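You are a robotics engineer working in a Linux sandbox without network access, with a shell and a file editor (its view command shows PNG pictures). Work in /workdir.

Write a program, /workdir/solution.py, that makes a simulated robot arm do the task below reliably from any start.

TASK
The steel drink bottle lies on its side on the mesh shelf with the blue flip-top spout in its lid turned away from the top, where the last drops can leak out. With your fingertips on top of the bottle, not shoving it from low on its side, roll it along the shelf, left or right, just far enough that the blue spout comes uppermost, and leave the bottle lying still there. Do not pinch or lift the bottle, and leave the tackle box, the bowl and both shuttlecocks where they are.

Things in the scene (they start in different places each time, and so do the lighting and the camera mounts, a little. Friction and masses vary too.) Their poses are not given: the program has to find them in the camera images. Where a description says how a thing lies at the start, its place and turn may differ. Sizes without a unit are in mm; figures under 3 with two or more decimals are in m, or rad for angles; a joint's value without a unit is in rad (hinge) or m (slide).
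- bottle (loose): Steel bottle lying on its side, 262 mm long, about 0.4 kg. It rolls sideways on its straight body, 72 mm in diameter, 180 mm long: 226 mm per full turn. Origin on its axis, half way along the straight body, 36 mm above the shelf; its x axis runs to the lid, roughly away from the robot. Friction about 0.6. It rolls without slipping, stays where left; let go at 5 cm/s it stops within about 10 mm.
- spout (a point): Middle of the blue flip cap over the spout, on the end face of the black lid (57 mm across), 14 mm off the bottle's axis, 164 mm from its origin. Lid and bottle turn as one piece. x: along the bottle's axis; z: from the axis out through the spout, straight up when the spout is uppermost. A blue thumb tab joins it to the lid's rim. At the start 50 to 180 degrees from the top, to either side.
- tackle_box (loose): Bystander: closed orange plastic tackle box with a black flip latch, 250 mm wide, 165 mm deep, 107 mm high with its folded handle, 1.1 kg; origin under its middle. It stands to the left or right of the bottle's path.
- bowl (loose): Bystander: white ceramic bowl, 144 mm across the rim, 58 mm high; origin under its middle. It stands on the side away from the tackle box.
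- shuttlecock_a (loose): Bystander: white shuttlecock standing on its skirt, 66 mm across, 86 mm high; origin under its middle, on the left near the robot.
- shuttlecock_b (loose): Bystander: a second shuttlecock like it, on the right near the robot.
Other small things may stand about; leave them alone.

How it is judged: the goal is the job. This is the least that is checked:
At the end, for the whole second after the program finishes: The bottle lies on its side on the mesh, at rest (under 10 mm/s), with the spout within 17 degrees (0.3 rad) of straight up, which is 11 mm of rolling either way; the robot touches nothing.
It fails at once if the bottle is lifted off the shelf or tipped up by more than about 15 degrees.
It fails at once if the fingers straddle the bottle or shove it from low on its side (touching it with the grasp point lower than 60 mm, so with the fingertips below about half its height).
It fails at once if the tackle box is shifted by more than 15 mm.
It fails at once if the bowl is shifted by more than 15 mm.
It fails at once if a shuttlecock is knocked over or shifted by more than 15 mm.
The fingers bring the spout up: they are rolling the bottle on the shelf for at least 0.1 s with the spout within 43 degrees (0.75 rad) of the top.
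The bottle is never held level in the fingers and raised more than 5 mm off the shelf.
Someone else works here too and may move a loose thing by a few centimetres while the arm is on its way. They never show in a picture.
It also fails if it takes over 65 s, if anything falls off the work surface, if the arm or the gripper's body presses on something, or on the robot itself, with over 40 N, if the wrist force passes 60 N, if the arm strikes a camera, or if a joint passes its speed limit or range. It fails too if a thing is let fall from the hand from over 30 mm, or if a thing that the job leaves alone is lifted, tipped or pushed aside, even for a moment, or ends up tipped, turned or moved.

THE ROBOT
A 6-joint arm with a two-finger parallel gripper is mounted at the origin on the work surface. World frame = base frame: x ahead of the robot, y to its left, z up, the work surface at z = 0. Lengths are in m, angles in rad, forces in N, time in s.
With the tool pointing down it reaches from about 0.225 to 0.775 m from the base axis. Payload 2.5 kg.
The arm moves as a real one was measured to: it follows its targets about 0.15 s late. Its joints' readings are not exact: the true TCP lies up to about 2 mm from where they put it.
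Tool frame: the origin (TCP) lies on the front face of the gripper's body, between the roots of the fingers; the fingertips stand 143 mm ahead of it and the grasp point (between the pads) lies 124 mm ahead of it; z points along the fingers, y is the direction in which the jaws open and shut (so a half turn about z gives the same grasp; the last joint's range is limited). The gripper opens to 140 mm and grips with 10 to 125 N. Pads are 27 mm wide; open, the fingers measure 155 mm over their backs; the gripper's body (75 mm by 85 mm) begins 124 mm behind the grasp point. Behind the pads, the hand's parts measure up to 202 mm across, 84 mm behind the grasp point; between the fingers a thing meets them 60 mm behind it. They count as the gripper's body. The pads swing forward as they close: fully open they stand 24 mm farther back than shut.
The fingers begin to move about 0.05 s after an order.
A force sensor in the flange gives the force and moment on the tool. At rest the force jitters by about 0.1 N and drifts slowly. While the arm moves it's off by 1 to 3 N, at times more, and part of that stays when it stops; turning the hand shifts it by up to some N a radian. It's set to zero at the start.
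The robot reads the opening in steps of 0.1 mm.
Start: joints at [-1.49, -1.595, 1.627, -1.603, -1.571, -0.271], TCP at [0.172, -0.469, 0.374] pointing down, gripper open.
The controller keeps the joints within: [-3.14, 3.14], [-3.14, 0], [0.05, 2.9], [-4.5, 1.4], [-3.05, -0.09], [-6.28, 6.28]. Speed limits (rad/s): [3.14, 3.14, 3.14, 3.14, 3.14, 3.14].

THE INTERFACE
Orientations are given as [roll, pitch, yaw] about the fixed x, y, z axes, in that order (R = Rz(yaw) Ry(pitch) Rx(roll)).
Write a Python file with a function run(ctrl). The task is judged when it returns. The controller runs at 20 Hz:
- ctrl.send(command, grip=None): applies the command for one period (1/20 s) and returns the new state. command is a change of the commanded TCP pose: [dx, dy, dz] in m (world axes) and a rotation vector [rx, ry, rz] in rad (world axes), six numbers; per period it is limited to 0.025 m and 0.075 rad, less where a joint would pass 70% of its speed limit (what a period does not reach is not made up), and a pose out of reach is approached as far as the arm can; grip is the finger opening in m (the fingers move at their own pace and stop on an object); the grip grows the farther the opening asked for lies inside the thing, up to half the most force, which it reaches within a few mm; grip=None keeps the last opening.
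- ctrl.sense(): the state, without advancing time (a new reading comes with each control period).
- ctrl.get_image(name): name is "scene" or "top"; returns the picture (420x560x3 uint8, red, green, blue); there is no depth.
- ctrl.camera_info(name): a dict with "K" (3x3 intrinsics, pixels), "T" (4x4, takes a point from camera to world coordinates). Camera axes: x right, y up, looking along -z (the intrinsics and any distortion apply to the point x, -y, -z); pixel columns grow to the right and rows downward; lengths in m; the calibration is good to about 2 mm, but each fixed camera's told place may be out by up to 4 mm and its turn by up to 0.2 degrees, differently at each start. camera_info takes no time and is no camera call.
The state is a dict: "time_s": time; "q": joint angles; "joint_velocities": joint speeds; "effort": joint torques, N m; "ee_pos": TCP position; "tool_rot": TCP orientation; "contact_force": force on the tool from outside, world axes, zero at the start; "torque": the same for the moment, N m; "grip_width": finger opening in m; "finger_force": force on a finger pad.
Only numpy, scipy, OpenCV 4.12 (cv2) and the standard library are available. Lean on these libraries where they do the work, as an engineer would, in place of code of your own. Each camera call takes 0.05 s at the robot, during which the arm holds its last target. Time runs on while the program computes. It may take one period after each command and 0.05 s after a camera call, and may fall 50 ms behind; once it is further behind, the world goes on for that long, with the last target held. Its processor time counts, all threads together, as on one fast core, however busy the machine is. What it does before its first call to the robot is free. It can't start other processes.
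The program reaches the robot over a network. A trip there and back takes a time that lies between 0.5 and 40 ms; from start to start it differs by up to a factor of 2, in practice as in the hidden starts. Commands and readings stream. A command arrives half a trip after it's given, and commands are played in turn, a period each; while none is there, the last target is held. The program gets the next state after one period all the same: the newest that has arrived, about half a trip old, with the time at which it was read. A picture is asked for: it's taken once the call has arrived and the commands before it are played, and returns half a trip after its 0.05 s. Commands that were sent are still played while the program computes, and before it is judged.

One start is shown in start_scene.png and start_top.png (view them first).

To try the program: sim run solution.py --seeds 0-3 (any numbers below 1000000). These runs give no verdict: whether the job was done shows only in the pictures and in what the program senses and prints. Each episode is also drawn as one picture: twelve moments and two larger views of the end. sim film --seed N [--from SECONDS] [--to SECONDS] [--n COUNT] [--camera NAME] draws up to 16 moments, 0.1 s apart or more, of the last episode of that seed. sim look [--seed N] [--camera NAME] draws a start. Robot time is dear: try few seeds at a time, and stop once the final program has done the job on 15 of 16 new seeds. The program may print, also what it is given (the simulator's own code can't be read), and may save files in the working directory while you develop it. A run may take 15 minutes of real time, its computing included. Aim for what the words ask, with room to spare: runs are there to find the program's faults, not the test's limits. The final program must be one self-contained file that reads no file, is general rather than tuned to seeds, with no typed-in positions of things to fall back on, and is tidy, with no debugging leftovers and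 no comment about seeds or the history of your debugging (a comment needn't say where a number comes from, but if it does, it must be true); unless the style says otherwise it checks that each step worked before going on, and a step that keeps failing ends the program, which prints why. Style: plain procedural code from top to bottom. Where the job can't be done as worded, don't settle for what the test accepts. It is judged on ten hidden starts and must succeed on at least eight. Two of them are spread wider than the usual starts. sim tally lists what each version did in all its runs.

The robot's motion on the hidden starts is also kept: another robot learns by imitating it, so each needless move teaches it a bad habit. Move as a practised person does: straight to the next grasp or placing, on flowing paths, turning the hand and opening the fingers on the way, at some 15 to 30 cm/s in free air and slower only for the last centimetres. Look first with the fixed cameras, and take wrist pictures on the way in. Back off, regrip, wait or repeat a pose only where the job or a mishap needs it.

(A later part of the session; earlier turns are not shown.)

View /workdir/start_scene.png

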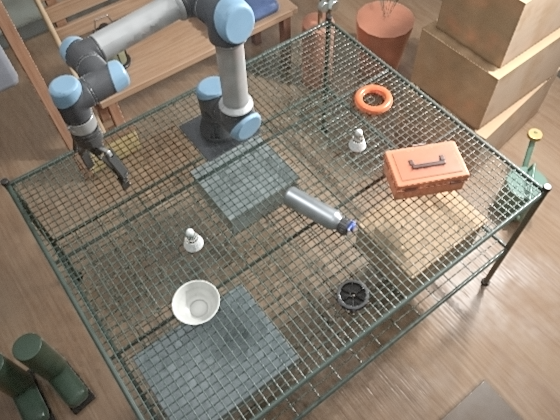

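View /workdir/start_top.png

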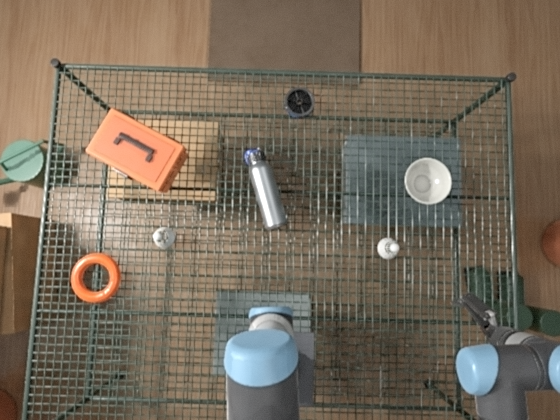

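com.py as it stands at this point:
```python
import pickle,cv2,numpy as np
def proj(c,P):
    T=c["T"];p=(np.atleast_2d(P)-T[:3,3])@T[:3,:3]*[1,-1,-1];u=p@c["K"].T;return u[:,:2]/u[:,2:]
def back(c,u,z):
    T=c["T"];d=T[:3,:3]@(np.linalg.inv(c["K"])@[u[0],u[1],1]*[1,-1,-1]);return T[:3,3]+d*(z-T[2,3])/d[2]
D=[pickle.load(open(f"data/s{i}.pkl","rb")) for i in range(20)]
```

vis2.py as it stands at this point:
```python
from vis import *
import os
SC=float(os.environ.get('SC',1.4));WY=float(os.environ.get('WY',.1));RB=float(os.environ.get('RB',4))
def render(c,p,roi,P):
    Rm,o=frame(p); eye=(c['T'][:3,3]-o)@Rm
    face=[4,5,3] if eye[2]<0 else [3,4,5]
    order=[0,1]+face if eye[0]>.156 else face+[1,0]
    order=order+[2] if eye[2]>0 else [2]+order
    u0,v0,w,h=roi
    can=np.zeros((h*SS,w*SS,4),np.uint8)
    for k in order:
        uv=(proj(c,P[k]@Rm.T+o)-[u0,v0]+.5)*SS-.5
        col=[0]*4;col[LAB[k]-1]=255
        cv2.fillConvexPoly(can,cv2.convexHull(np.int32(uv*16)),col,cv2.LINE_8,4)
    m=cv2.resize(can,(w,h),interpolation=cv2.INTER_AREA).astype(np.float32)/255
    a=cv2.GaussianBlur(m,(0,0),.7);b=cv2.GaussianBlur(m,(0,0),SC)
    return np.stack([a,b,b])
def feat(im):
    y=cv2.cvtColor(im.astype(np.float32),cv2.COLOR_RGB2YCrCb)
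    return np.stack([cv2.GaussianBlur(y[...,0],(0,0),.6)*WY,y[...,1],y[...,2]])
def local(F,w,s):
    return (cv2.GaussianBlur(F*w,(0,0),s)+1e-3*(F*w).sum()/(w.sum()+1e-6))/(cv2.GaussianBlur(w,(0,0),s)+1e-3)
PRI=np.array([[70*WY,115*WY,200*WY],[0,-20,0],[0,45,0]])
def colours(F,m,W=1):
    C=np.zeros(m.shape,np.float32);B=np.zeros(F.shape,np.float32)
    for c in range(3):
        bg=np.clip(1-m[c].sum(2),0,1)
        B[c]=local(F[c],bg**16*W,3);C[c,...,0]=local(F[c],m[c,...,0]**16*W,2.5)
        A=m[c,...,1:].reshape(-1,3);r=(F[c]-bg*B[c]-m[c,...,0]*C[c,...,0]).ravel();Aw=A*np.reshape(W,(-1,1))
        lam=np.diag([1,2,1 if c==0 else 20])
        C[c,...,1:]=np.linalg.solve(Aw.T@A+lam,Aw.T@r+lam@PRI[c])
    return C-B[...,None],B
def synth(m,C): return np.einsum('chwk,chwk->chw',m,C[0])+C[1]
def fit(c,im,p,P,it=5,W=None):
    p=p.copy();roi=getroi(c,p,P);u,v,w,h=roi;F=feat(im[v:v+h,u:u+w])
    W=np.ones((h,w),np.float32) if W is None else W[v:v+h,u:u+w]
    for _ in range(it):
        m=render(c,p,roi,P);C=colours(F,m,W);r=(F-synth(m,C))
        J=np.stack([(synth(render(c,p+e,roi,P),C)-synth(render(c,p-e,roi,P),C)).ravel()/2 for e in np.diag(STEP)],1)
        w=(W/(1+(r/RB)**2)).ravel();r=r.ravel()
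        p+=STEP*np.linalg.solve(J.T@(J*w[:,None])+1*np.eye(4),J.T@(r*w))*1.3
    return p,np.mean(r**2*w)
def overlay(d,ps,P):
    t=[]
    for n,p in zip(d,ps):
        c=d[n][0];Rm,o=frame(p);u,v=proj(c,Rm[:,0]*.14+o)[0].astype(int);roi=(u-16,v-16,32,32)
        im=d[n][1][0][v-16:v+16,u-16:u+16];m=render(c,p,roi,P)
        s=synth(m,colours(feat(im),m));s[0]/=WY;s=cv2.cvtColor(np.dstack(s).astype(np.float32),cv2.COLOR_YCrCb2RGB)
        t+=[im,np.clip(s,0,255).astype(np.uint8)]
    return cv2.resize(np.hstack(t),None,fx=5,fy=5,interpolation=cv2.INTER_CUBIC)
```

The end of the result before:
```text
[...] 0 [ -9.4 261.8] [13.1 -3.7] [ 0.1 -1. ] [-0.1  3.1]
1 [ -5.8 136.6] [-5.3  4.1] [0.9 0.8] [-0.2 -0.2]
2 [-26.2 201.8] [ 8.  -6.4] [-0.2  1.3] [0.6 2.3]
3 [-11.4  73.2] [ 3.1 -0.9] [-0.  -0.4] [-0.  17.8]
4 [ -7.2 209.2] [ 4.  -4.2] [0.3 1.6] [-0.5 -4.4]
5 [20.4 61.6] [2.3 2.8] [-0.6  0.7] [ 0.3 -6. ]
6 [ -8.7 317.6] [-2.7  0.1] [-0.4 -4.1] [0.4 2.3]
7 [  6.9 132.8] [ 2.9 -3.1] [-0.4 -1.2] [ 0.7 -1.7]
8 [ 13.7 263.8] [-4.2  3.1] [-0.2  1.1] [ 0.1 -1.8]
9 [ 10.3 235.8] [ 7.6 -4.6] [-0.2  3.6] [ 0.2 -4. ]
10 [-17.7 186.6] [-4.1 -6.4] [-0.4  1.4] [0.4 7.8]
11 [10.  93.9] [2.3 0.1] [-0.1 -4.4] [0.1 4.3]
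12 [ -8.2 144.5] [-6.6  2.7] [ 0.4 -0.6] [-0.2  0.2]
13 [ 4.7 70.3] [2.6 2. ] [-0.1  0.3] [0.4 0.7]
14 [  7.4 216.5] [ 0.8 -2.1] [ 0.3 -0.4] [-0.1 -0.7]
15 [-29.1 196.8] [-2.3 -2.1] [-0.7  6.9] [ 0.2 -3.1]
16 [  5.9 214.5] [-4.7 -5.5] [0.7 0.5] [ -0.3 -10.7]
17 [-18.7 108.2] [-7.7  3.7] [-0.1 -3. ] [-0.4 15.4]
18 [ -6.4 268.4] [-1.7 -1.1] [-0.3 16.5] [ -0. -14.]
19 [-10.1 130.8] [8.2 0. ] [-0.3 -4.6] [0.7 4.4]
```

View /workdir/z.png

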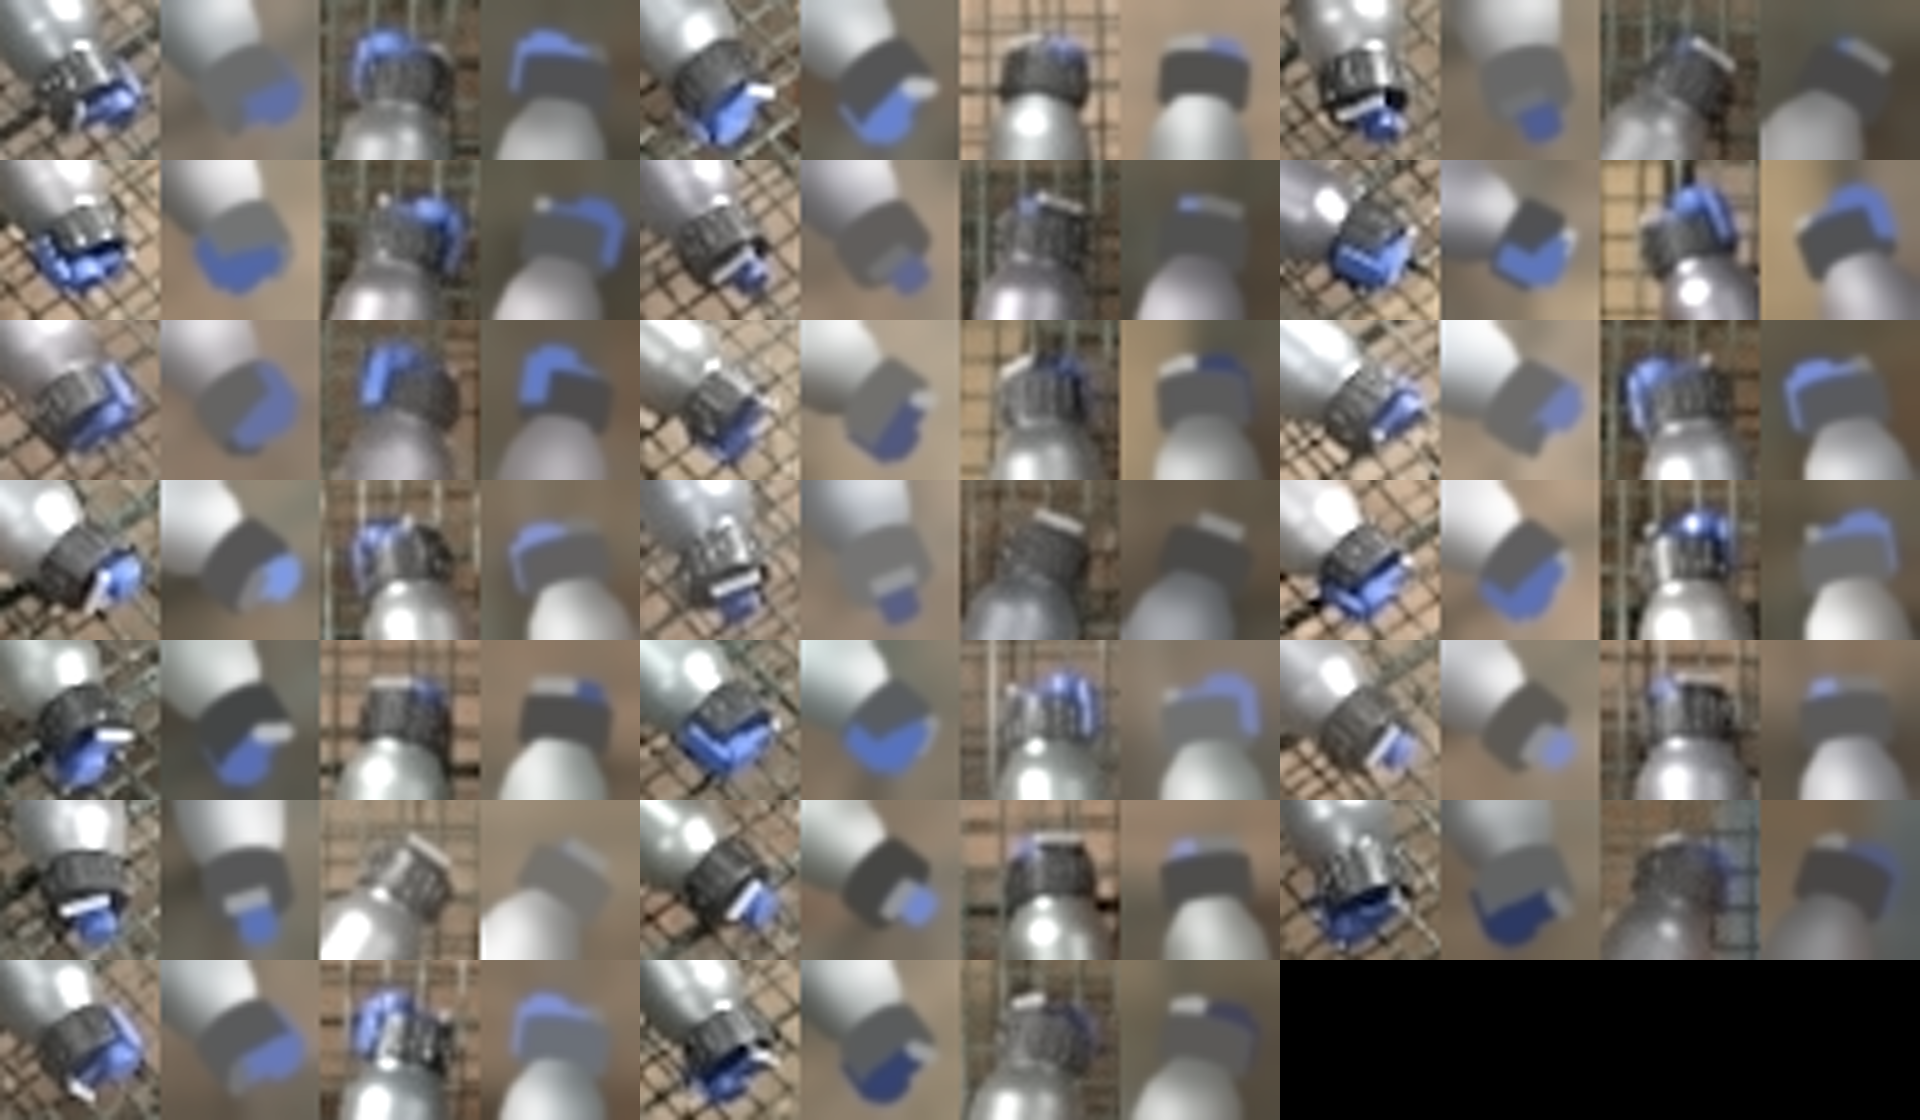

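```bash
cd /workdir; cat > solution.py <<'E'
"""Roll the bottle with the fingertips until its blue spout is uppermost.

The bottle's pose (x, y, yaw, roll) is found by fitting a drawn model of it to
the camera pictures; roll is 0 with the spout up and grows as the bottle rolls
to its right. The half-open hand stands at a slant to the bottle's axis, so
that the two fingertips lie one behind the other in the rolling direction and
hand the bottle on from one to the other. One stroke can so give half a turn.
"""
import cv2
import numpy as np
from scipy.spatial import cKDTree

cv2.setNumThreads(1)

DT = 0.05
UP = np.array([0.0, 0.0, 1.0])
RADIUS = 0.036
SPOUT_X = 0.164
TOLERANCE = np.radians(9)

OPENING = 0.070
SLANT = np.radians(29)           # between the jaws' direction and the bottle's axis
FINGER_LENGTH = 0.1390           # TCP to fingertips at this opening
PAD_WIDTH, PAD_THICKNESS = 0.027, 0.007
MAX_CONTACT_ANGLE = np.radians(46)   # how far from the bottle's top a fingertip may touch
LOWEST_TIP = 0.056
MARGIN = 0.025                   # kept between the hand and the bystanders

AIR_SPEED, AIR_ACCELERATION = 0.28, 0.5
TOUCH_SPEED = 0.008
ROLL_SPEED, ROLL_ACCELERATION = 0.08, 0.15
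PRESS, MAX_FORCE = 8.0, 38.0
CONTACT_STIFFNESS = 35e3         # N/m, against the measured TCP height
ARM_STIFFNESS = 14e3             # N/m, against the commanded TCP height

STEEL, LID, BLUE, HINGE = range(4)
OVERSAMPLING = 4
LUMA_WEIGHT = 0.1
FIT_STEP = np.array([0.001, 0.001, 0.008, 0.06])
# Usual Y, Cr, Cb (rows) of the lid, the blue parts and the hinge (columns).
USUAL_COLOURS = np.array([[70, 115, 200], [0, -20, 0], [0, 45, 0]]) * [[LUMA_WEIGHT], [1], [1]]


# ---------------------------------------------------------------- geometry

def ring(x, radius, z=0.0):
    angle = np.linspace(0, 2 * np.pi, 24, endpoint=False)
    return np.c_[np.full(24, x), radius * np.cos(angle), z + radius * np.sin(angle)]


def box(xs, ys, zs):
    return np.array([(x, y, z) for x in xs for y in ys for z in zs], float)


# Convex parts of the bottle in its own frame, mm: name -> (material, corners).
PARTS = {
    "body": (STEEL, np.r_[ring(-86, 36), ring(84, 36), ring(108, 30), ring(126, 18)]),
    "lid": (LID, np.r_[ring(127.5, 28.5), ring(153, 28.5)]),
    "tab": (BLUE, box((132, 163), (-9, 9), (28, 31.5))),
    "hinge": (HINGE, box((157, 164), (-14, 14), (-21.5, -14.5))),
    "strap": (BLUE, box((153, 163.5), (-8.5, 8.5), (-13.5, 27.5))),
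    "cap": (BLUE, np.r_[ring(153, 11.7, 14), ring(169.5, 11.7, 14)]),
}


def wrap(angle, period=2 * np.pi):
    return (angle + period / 2) % period - period / 2


def heading(yaw):
    return np.array([np.cos(yaw), np.sin(yaw), 0.0])


def bottle_frame(pose):
    x, y, yaw, roll = pose
    axis, left = heading(yaw), heading(yaw + np.pi / 2)
    turn = np.c_[axis, np.cos(roll) * left + np.sin(roll) * UP,
                 np.cos(roll) * UP - np.sin(roll) * left]
    return turn, np.array([x, y, RADIUS])


def rolled(pose, angle):
    """The pose after rolling to the left by angle, without slip."""
    return pose + np.r_[RADIUS * angle * heading(pose[2] + np.pi / 2), -angle]


def project(camera, points):
    local = (points - camera["T"][:3, 3]) @ camera["T"][:3, :3] * [1, -1, -1]
    pixels = local @ camera["K"].T
    return pixels[..., :2] / pixels[..., 2:]


def unproject(camera, pixels, height):
    rays = np.c_[pixels, np.ones(len(pixels))] @ np.linalg.inv(camera["K"]).T * [1, -1, -1]
    rays = rays @ camera["T"][:3, :3].T
    eye = camera["T"][:3, 3]
    return eye + rays * (height - eye[2]) / rays[:, 2:]


def stroke_table():
    """How the hand moves while the bottle rolls under both fingertips without slip.

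    Columns, all zero with the bottle midway between the fingertips: the bottle's
    turn, the hand's travel, and the bottle's lead on the hand; then the hand's
    height relative to lying flat on the bottle's top.
    """
    middle = (OPENING + PAD_THICKNESS) * np.sin(SLANT) / 2
    half_tip = (PAD_WIDTH * np.cos(SLANT) + PAD_THICKNESS * np.sin(SLANT)) / 2
    lead = np.linspace(1, -1, 601) * (middle + half_tip + RADIUS * np.sin(np.radians(60)))
    overhang = np.maximum(np.abs(np.abs(lead) - middle) - half_tip, 0)
    above_axis = np.sqrt(RADIUS ** 2 - overhang ** 2)
    turn = np.cumsum((lead[0] - lead[1]) / above_axis)
    turn -= turn[len(turn) // 2]
    max_turn = turn[overhang <= RADIUS * np.sin(MAX_CONTACT_ANGLE)].max()
    return turn, RADIUS * turn - lead, lead, above_axis - RADIUS, max_turn


TURN, TRAVEL, LEAD, HEIGHT, MAX_TURN = stroke_table()
SLOPE = np.gradient(HEIGHT, TRAVEL)


# ---------------------------------------------------------------- seeing

def take_view(ctrl, camera):
    """A picture, with a mask of the pixels that the hand does not hide."""
    image = ctrl.get_image(camera["name"])
    state = ctrl.sense()
    jaw = heading(state["tool_rot"][2] + np.pi / 2)
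    corners = np.r_[box((-0.055, 0.055), (-0.022, 0.022), (-0.145,)),
                    box((-0.085, 0.085), (-0.050, 0.050), (-0.03, 0.25))]
    hand = state["ee_pos"] + corners @ np.array([jaw, np.cross(UP, jaw), UP])
    visible = np.ones(image.shape[:2], np.float32)
    cv2.fillConvexPoly(visible, cv2.convexHull(np.int32(project(camera, hand))), 0)
    return {"camera": camera, "image": image, "visible": visible}


def blueness(image):
    red, green, blue = cv2.split(image.astype(np.float32))
    return (blue - np.maximum(red, green)) / (blue + 25)


def window(view, pose):
    """Rows and columns of the picture around the bottle."""
    turn, origin = bottle_frame(pose)
    corners = box((-0.09, 0.172), (-RADIUS, RADIUS), (-RADIUS, RADIUS))
    pixels = project(view["camera"], corners @ bottle_frame(pose * [1, 1, 1, 0])[0].T + origin)
    size = view["image"].shape[1::-1]
    low = np.clip(pixels.min(0) - 6, 0, np.subtract(size, 16)).astype(int)
    high = np.clip(pixels.max(0) + 7, low + 16, size).astype(int)
    return slice(low[1], high[1]), slice(low[0], high[0])


def draw(camera, pose, area):
    """Share of each material in each pixel, blurred as Y, Cr and Cb are: (3, h, w, 4)."""
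    turn, origin = bottle_frame(pose)
    eye = (camera["T"][:3, 3] - origin) @ turn
    face = ["hinge", "strap", "cap"] if eye[2] > 0 else ["strap", "cap", "hinge"]
    order = ["body", "lid"] + face if eye[0] > SPOUT_X else face + ["lid", "body"]
    order = order + ["tab"] if eye[2] > 0 else ["tab"] + order
    rows, columns = area
    height, width = rows.stop - rows.start, columns.stop - columns.start
    canvas = np.zeros((height * OVERSAMPLING, width * OVERSAMPLING, 4), np.uint8)
    for name in order:
        material, corners = PARTS[name]
        pixels = project(camera, corners / 1000 @ turn.T + origin) - [columns.start, rows.start]
        outline = cv2.convexHull(np.int32(((pixels + 0.5) * OVERSAMPLING - 0.5) * 16))
        cv2.fillConvexPoly(canvas, outline, [255 * (k == material) for k in range(4)], shift=4)
    share = cv2.resize(canvas, (width, height), interpolation=cv2.INTER_AREA) / np.float32(255)
    chroma = cv2.GaussianBlur(share, (0, 0), 1.4)
    return np.stack([cv2.GaussianBlur(share, (0, 0), 0.7), chroma, chroma])


def local_mean(values, weight, sigma):
    overall = (values * weight).sum() / (weight.sum() + 1e-6)
    return ((cv2.GaussianBlur(values * weight, (0, 0), sigma) + 1e-3 * overall)
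            / (cv2.GaussianBlur(weight, (0, 0), sigma) + 1e-3))


def unmix(channels, shares, visible):
    """The background's colour and each material's contrast to it, per channel and pixel."""
    background = np.empty_like(channels)
    colours = np.empty_like(shares)
    for k, (values, share) in enumerate(zip(channels, shares)):
        empty = np.clip(1 - share.sum(2), 0, 1)
        background[k] = local_mean(values, empty ** 16 * visible, 3)
        colours[k, ..., STEEL] = local_mean(values, share[..., STEEL] ** 16 * visible, 2.5)
        rest = values - empty * background[k] - share[..., STEEL] * colours[k, ..., STEEL]
        small = share[..., LID:].reshape(-1, 3)
        weighted = small.T * visible.ravel()
        trust = np.diag([1, 2, 20 if k else 1])
        colours[k, ..., LID:] = np.linalg.solve(weighted @ small + trust,
                                                weighted @ rest.ravel() + trust @ USUAL_COLOURS[k])
    return background, colours - background[..., None]


def refine(view, pose, rounds):
    """Robust Gauss-Newton fit of the drawn bottle to one picture."""
    camera, area = view["camera"], window(view, pose)
    luma, cr, cb = cv2.split(cv2.cvtColor(view["image"][area].astype(np.float32), cv2.COLOR_RGB2YCrCb))
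    channels = np.stack([cv2.GaussianBlur(luma, (0, 0), 0.6) * LUMA_WEIGHT, cr, cb])
    visible = view["visible"][area]
    for _ in range(rounds):
        shares = draw(camera, pose, area)
        background, contrast = unmix(channels, shares, visible)
        error = channels - background - np.einsum("chwk,chwk->chw", shares, contrast)
        changes = [draw(camera, pose + step, area) - draw(camera, pose - step, area)
                   for step in np.diag(FIT_STEP)]
        jacobian = np.array([np.einsum("chwk,chwk->chw", c, contrast).ravel() / 2 for c in changes])
        weighted = jacobian * (visible / (1 + (error / 4) ** 2)).ravel()
        step = np.linalg.solve(weighted @ jacobian.T + np.eye(4), weighted @ error.ravel())
        pose = pose + 1.3 * FIT_STEP * np.clip(step, -3, 3)
    return pose


def blue_match(view, pose):
    """Correlation between the blue in the picture and the blue that the pose predicts."""
    area = window(view, pose)
    seen = np.maximum(blueness(view["image"][area]) - 0.08, 0) * view["visible"][area]
    drawn = draw(view["camera"], pose, area)[2, ..., BLUE]
    return (seen * drawn).sum() / (np.linalg.norm(seen) * np.linalg.norm(drawn) + 1e-6)


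def search(views):
    """Rough pose: the bluest spot, the smooth strip behind it, then the best-matching roll."""
    camera, image = views[0]["camera"], views[0]["image"]
    reach = np.array([(r * np.cos(a), r * np.sin(a), RADIUS)
                      for r, side in ((0.35, 1), (0.95, -1)) for a in side * np.linspace(-0.7, 0.7, 9)])
    region = cv2.fillPoly(np.zeros_like(views[0]["visible"]), [np.int32(project(camera, reach))], 1)
    red, green, blue = cv2.split(image.astype(np.float32))
    score = cv2.GaussianBlur(blue - np.maximum(red, green), (0, 0), 1.5) * region * views[0]["visible"]
    spot = unproject(camera, [cv2.minMaxLoc(score)[3]], RADIUS)[0]

    along, across = np.meshgrid(np.arange(-0.23, -0.07, 0.004), np.arange(-0.06, 0.061, 0.003))
    greys = [np.log(view["image"][..., 1] + np.float32(20)) for view in views]
    strips = []
    for yaw in np.radians(np.arange(-66, 67, 3)):
        axis, left = heading(yaw), heading(yaw + np.pi / 2)
        points = spot + along[..., None] * axis + across[..., None] * left
        texture, count = 0, 0
        for view, grey in zip(views, greys):
            pixels = project(view["camera"], points).astype(np.float32)
            seen = cv2.remap(view["visible"], pixels, None, cv2.INTER_NEAREST)[:, 1:]
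            texture += (np.abs(np.diff(cv2.remap(grey, pixels, None, cv2.INTER_LINEAR))) * seen).sum(1)
            count += seen.sum(1)
        width = np.ones(23)
        texture = (np.convolve(texture, width, "valid") + 5) / (np.convolve(count, width, "valid") + 5)
        origin = spot - SPOUT_X * axis + across[texture.argmin() + 11, 0] * left
        strips.append((texture.min(), origin[0], origin[1], yaw))
    place = min(strips)[1:]

    poses = [np.r_[place, roll] for roll in np.radians(np.arange(-180, 180, 15))]
    mismatch = np.zeros(len(poses))
    for view in views:
        area = window(view, poses[0])
        seen = np.clip((blueness(view["image"][area]) - 0.08) / 0.25, 0, 1) * view["visible"][area]
        for k, pose in enumerate(poses):
            drawn = draw(view["camera"], pose, area)[0, 3:-3, 3:-3, BLUE].copy()
            mismatch[k] += cv2.matchTemplate(seen, drawn, cv2.TM_SQDIFF).min()
    return poses[mismatch.argmin()]


def find_bystanders(view, pose):
    """Search tree of the shelf points covered by orange or white things."""
    hue, saturation, value = cv2.split(cv2.cvtColor(view["image"], cv2.COLOR_RGB2HSV))
    orange = (hue < 13) & (saturation > 120) & (value > 170)
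    white = (saturation < 45) & (value > 140)
    mask = cv2.morphologyEx(np.uint8(orange | white), cv2.MORPH_OPEN, np.ones((5, 5)))
    points = unproject(view["camera"], np.argwhere(mask)[::2, ::-1], 0.03)
    turn, origin = bottle_frame(pose * [1, 1, 1, 0])
    x, y, _ = ((points - origin) @ turn).T
    on_bottle = (np.abs(x - 0.04) < 0.15) & (np.abs(y) < RADIUS + 0.015)
    return cKDTree(points[~on_bottle, :2])


def first_look(ctrl):
    """The bottle's pose, the bystanders, and the scene camera aligned to that pose."""
    cameras = [dict(ctrl.camera_info(name), name=name) for name in ("scene", "top")]
    for _ in range(3):
        scene, top = [take_view(ctrl, camera) for camera in cameras]
        by_scene = refine(scene, search([scene, top]), 7)
        by_top = refine(top, by_scene, 5)
        apart = np.linalg.norm((by_scene - by_top)[:2])
        if blue_match(scene, by_scene) > 0.6 and apart < 0.03:
            pose = by_scene + [0.65, 0.65, 0.5, 0.0] * (by_top - by_scene)
            camera = dict(cameras[0], T=cameras[0]["T"].copy())
            camera["T"][:2, 3] += (pose - by_scene)[:2]
            return pose, find_bystanders(top, pose), camera
    raise RuntimeError("the bottle was not found in the pictures")


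def look(ctrl, camera, expected):
    """The bottle's pose now; it is searched for anew if it is not where expected."""
    for _ in range(3):
        view = take_view(ctrl, camera)
        pose = refine(view, expected, 4)
        if blue_match(view, pose) > 0.7 and np.linalg.norm((pose - expected)[:2]) < 0.008:
            return pose
        pose = refine(view, search([view]), 7)
        if blue_match(view, pose) > 0.6:
            pose[3] = expected[3] + wrap(pose[3] - expected[3])
            return pose
    raise RuntimeError("the bottle was lost from sight")


# ---------------------------------------------------------------- planning

def room(bystanders, points):
    return bystanders.query(points.reshape(-1, 3)[:, :2], distance_upper_bound=0.06)[0].min()


def choose_way(pose, bystanders):
    """The pose with its roll counted the shorter way round, unless that way is blocked."""
    options = [pose, pose - [0, 0, 0, 2 * np.pi * np.sign(pose[3])]]
    if abs(options[0][3]) > abs(options[1][3]) + 0.4:
        options.reverse()
    for option in options:
        axis = np.linspace(-0.075, 0.145, 12)[:, None] * heading(option[2])
        swept = np.array([bottle_frame(rolled(option, angle))[1] + axis
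                          for angle in np.linspace(0, option[3], 8)[1:]])
        if room(bystanders, swept) > RADIUS:
            return option
    raise RuntimeError("there is no room to roll the bottle either way")


def plan_stroke(pose, bystanders, hand_yaw):
    """The longest useful stroke, centred on the fingertips as far as the bystanders allow."""
    forward = np.sign(pose[3]) * heading(pose[2] + np.pi / 2)
    turns = [wrap(pose[2] + side * SLANT + np.pi / 2 - hand_yaw, np.pi) for side in (-1, 1)]
    yaw = hand_yaw + min(turns, key=abs)
    fingers = (box(np.linspace(-0.06, 0.06, 5), (-0.015, 0.015), (0,))
               @ np.array([heading(yaw + np.pi / 2), heading(yaw), UP]))
    origin = bottle_frame(pose)[1]
    longest = min(abs(pose[3]), 2 * MAX_TURN)
    for angle in longest * np.linspace(1, 0.2, 9):
        spare = MAX_TURN - angle / 2
        for shift in sorted(np.linspace(-spare, spare, 9), key=abs):
            first, last = shift - angle / 2, shift + angle / 2
            start = origin - np.interp(first, TURN, LEAD) * forward
            length = np.ptp(np.interp([first, last], TURN, TRAVEL))
            path = start + np.linspace(0, length, 7)[:, None] * forward
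            if room(bystanders, path[:, None] + fingers) > MARGIN:
                begin = np.interp(first, TURN, TRAVEL)
                near = np.abs(TRAVEL - begin) < 0.012
                start[2] = 2 * RADIUS + FINGER_LENGTH + HEIGHT[near].max() + 0.002
                return {"start": start, "yaw": yaw, "forward": forward, "begin": begin,
                        "length": length, "complete": angle >= abs(pose[3])}
    raise RuntimeError("there is no room for the hand beside the bottle")


# ---------------------------------------------------------------- moving

def command(ctrl, hand, position, yaw=None):
    """Send the hand to a position for one period; hand keeps what was commanded."""
    step = position - hand["position"]
    turn = 0.0 if yaw is None else yaw - hand["yaw"]
    state = ctrl.send(np.r_[step, 0, 0, turn], OPENING)
    hand.update(position=position, yaw=hand["yaw"] + turn, velocity=step / DT)
    return state


def glide(ctrl, hand, goal, yaw, within):
    """Fly on an arc that comes down on the goal from above, until within a distance of it."""
    while np.linalg.norm(goal - hand["position"]) > within:
        offset = goal - hand["position"]
        distance = np.linalg.norm(offset)
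        aim = offset + min(0.8 * np.linalg.norm(offset[:2]), 0.12) * UP
        speed = min(AIR_SPEED, np.sqrt(AIR_ACCELERATION * distance), 0.6 * distance / DT)
        change = speed * aim / np.linalg.norm(aim) - hand["velocity"]
        change *= min(1, 2 * AIR_ACCELERATION * DT / (np.linalg.norm(change) + 1e-9))
        step = (hand["velocity"] + change) * DT
        turn = (yaw - hand["yaw"]) * min(1, 1.5 * np.linalg.norm(step) / distance)
        state = command(ctrl, hand, hand["position"] + step, hand["yaw"] + np.clip(turn, -0.05, 0.05))
        if np.linalg.norm(state["contact_force"]) > 20:
            lift(ctrl, hand, 0.04)
            raise RuntimeError("the hand met something on its way")


def lift(ctrl, hand, height):
    start = hand["position"]
    for share in np.linspace(0, 1, 10)[1:]:
        command(ctrl, hand, start + height * share ** 2 * (3 - 2 * share) * UP)


def pressing_force(state):
    """The pad reading is the mean of the two pads, and one carries the bottle at a time."""
    return 2 * state["finger_force"]


def touch(ctrl, hand):
    """Lower the fingertips until they meet the bottle; False if it is not there."""
    while hand["position"][2] > LOWEST_TIP + FINGER_LENGTH:
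        state = command(ctrl, hand, hand["position"] - TOUCH_SPEED * DT * UP)
        if pressing_force(state) > 0.5:
            return True
    return False


def roll(ctrl, hand, camera, pose, stroke):
    """Carry the bottle along under a light, steady press; returns its expected pose."""
    start, forward = stroke["start"] * [1, 1, 0], stroke["forward"]
    way = np.sign(pose[3])
    # A Kalman filter follows where the stroke began in the table and how high the bottle's top is.
    fit = np.array([stroke["begin"], 2 * RADIUS + FINGER_LENGTH])
    covariance = np.diag([0.006, 0.0012]) ** 2
    checks = [np.radians(50), np.radians(22)] if stroke["complete"] else []
    sent, speed, end = 0.0, 0.0, stroke["length"]
    anchor, resting, unloaded = 0.0, 0, 0
    state = ctrl.sense()
    while resting < 4 and unloaded < 10:
        done, force = (state["ee_pos"] - start) @ forward, pressing_force(state)
        if max(force, np.linalg.norm(state["contact_force"])) > MAX_FORCE:
            break
        unloaded = 0 if force > 0.2 else unloaded + 1
        surface = state["ee_pos"][2] + force / CONTACT_STIFFNESS
        sensitivity = np.array([np.interp(fit[0] + done, TRAVEL, SLOPE), 1])
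        covariance += np.diag([0.0003, 0.0001]) ** 2
        gain = covariance @ sensitivity / (sensitivity @ covariance @ sensitivity + 0.0001 ** 2)
        fit += gain * (surface - fit[1] - np.interp(fit[0] + done, TRAVEL, HEIGHT))
        covariance -= np.outer(gain, sensitivity @ covariance)

        turned = np.diff(np.interp(fit[0] + np.array([anchor, done]), TRAVEL, TURN))[0]
        expected = rolled(pose, way * turned)
        if checks and way * expected[3] < checks[0]:
            checks.pop(0)
            view = take_view(ctrl, camera)
            done = (ctrl.sense()["ee_pos"] - start) @ forward - 0.04 * speed
            seen = refine(view, expected, 4)
            if blue_match(view, seen) > 0.7:
                pose, anchor = seen, done
                final = np.interp(fit[0] + done, TRAVEL, TURN) + way * seen[3]
                end = np.interp(final, TURN, TRAVEL) - fit[0]

        remaining = max(min(end, np.interp(MAX_TURN + 0.1, TURN, TRAVEL) - fit[0]) - sent, 0)
        speed = min(ROLL_SPEED, speed + ROLL_ACCELERATION * DT,
                    np.sqrt(2 * ROLL_ACCELERATION * remaining), remaining / DT)
        sent += speed * DT
        resting += remaining < 1e-4
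        height = fit[1] + np.interp(fit[0] + sent, TRAVEL, HEIGHT) - PRESS / ARM_STIFFNESS
        state = command(ctrl, hand, start + sent * forward + max(height, LOWEST_TIP + FINGER_LENGTH) * UP)
    done = (state["ee_pos"] - start) @ forward
    return rolled(pose, way * np.diff(np.interp(fit[0] + np.array([anchor, done]), TRAVEL, TURN))[0])


def approach(ctrl, hand, camera, pose, bystanders):
    """Bring the fingertips just above the bottle, following it if someone moves it."""
    for _ in range(4):
        pose = choose_way(pose, bystanders)
        stroke = plan_stroke(pose, bystanders, hand["yaw"])
        far = np.linalg.norm(stroke["start"] - hand["position"]) > 0.15
        glide(ctrl, hand, stroke["start"], stroke["yaw"], 0.04 if far else 0.0005)
        seen = look(ctrl, camera, pose)
        moved = np.linalg.norm((seen - pose)[:2]) > 0.006 or abs(seen[3] - pose[3]) > 0.4
        if moved:
            pose = seen
            if not far:
                lift(ctrl, hand, 0.02)
        elif not far:
            return pose, stroke
    raise RuntimeError("the bottle does not stay in one place")


def run(ctrl):
    state = ctrl.sense()
    hand = {"position": state["ee_pos"].copy(), "yaw": state["tool_rot"][2], "velocity": np.zeros(3)}
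    try:
        pose, bystanders, camera = first_look(ctrl)
        pose[3] = wrap(pose[3])
        for _ in range(6):
            pose, stroke = approach(ctrl, hand, camera, pose, bystanders)
            if touch(ctrl, hand):
                pose = roll(ctrl, hand, camera, pose, stroke)
            lift(ctrl, hand, 0.05)
            pose = look(ctrl, camera, pose)
            if abs(wrap(pose[3])) < TOLERANCE:
                print(f"Done: the spout is {np.degrees(wrap(pose[3])):.0f} degrees from the top.")
                return
            if ctrl.sense()["time_s"] > 52:
                break
        print("Stopped: repeated strokes did not bring the spout up.")
    except RuntimeError as error:
        print(f"Stopped: {error}.")
E
cat > wrap.txt <<'E'

import pickle, time as _t
_run=run; _REC=dict(steps=[],views=[],ev=[])
def _spy(name):
    f=globals()[name]
    def g(*a,**k):
        t=_t.process_time(); r=f(*a,**k)
        _REC["ev"].append((name,_C.sense()["time_s"],r if name not in("first_look",) else r[0],_t.process_time()-t,len(_REC["views"]),len(_REC["steps"])))
        return r
    globals()[name]=g
for _n in "refine blue_match search plan_stroke touch roll first_look look".split(): _spy(_n)
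_cmd=command
def command(ctrl,hand,position,yaw=None):
    s=_cmd(ctrl,hand,position,yaw);_REC["steps"].append((position.copy(),s));return s
_tv=take_view
def take_view(ctrl,camera):
    a=ctrl.sense();v=_tv(ctrl,camera);_REC["views"].append(dict(v,visible=v["visible"].astype(np.uint8),before=a,after=ctrl.sense()));return v
def run(ctrl):
    global _C;_C=ctrl
    _run(ctrl)
    s=ctrl.sense();_REC["t"]=s["time_s"];_REC["n"]=len(_REC["steps"])
    for _ in range(20):ctrl.send(np.zeros(6))
    for _ in range(16):ctrl.send([-.007,-.016,.009,0,0,0])
    for _ in range(6):ctrl.send(np.zeros(6))
    for n in("scene","top"):take_view(ctrl,dict(ctrl.camera_info(n),name=n))
    k="%.5f"%ctrl.camera_info("top")["T"][0,3];print("KEY",k)
    pickle.dump(_REC,open(f"data/k{k}.pkl","wb"))
E
cat > go.sh <<'E'
cat solution.py wrap.txt > dev.py
sim run dev.py --seeds $1 > out.txt; grep -v -e KEY -e printed -e drawn out.txt | sed 's/peaks (.*limit)//'
awk '/^seed [0-9]+:/{s=$2+0}/KEY/{print s,$2}' out.txt | while read s k; do mv data/k$k.pkl data/r$s.pkl; done
E
cat > off.py <<'E'
import solution as S, numpy as np, cv2, time, pickle
from com import D
np.set_printoptions(suppress=True,linewidth=150,precision=1)
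class C:
    def __init__(s,d):s.d=d
    def camera_info(s,n):return s.d[n][0]
    def get_image(s,n):return s.d[n][1][0]
    def sense(s):return dict(ee_pos=np.array([.172,-.469,.374]),tool_rot=[3.14,0,-1.219])
A=[]
for i,d in enumerate(D):
    t=time.time();p,b,c=S.first_look(C(d));t=time.time()-t;p[3]=S.wrap(p[3]);p=S.choose_way(p,b);st=S.plan_stroke(p,b,-1.219)
    print(i,p[:2]*1e3,np.degrees(p[2:]),round(t,2),"%.2f"%S.blue_match(S.take_view(C(d),c),p),round(st['begin']*1e3),round(st['length']*1e3),st['complete'])
    im=d['top'][1][0].copy()
    for u,v in S.project(d['top'][0],np.c_[b.data,np.full(b.n,.03)]).round().astype(int):im[v,u]=(255,0,255)
    uv=S.project(d['top'][0],np.array([st['start'],st['start']+st['length']*st['forward']])*[1,1,0]+[0,0,.07]).astype(int);cv2.arrowedLine(im,uv[0],uv[1],(0,255,0),2)
    A.append(im[60:330,40:520])
cv2.imwrite("z.png",np.vstack([np.hstack(A[r*4:r*4+4]) for r in range(5)])[...,::-1])
E
OMP_NUM_THREADS=1 python3 off.py
```

View /workdir/z.png

```text
0 [438.8   6.4] [  -9.3 -104.8] 0.16 0.92 -66 132 True
1 [528.8  55.6] [ -5.7 138.3] 0.15 0.95 -87 173 True
2 [502.6  17.6] [ -26.  -157.7] 0.15 0.87 -98 197 True
3 [485.4  20.8] [-11.3  72.5] 0.15 0.90 -46 91 True
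4 [480.8   3.9] [  -7.3 -149.8] 0.14 0.82 -94 187 True
5 [477.4 137.6] [20.6 63.4] 0.16 0.93 -40 80 True
6 [507.   -6.6] [ -8.7 -45.6] 0.15 0.92 -29 57 True
7 [518.5 168.7] [  6.7 152.6] 0.14 0.86 -113 190 True
8 [485.6  66.8] [ 13.6 -95.9] 0.16 0.89 -60 121 True
9 [449.5 -70.5] [  10.1 -123.3] 0.16 0.91 -77 155 True
10 [503.1 -28. ] [ -17.6 -173.9] 0.16 0.83 -108 216 True
11 [426.2  55.7] [10.1 92.4] 0.15 0.92 -58 116 True
12 [433.7   0.3] [ -8.  145.2] 0.15 0.94 -91 182 True
13 [480.2  74.1] [ 5.1 71.9] 0.15 0.96 -45 90 True
14 [456.9  67.6] [   7.5 -144. ] 0.15 0.86 -90 180 True
15 [479.2 116.7] [ -29.5 -155.5] 0.15 0.92 -97 194 True
16 [418.   26.9] [   6.3 -146.1] 0.15 0.93 -91 183 True
17 [ 521.1 -126.7] [-19.1 108.1] 0.16 0.90 -68 136 True
18 [483.   53.5] [ -6.3 -74.8] 0.15 0.94 -47 94 True
19 [503.5 195.2] [-10.1 119.2] 0.15 0.86 -86 150 True
```

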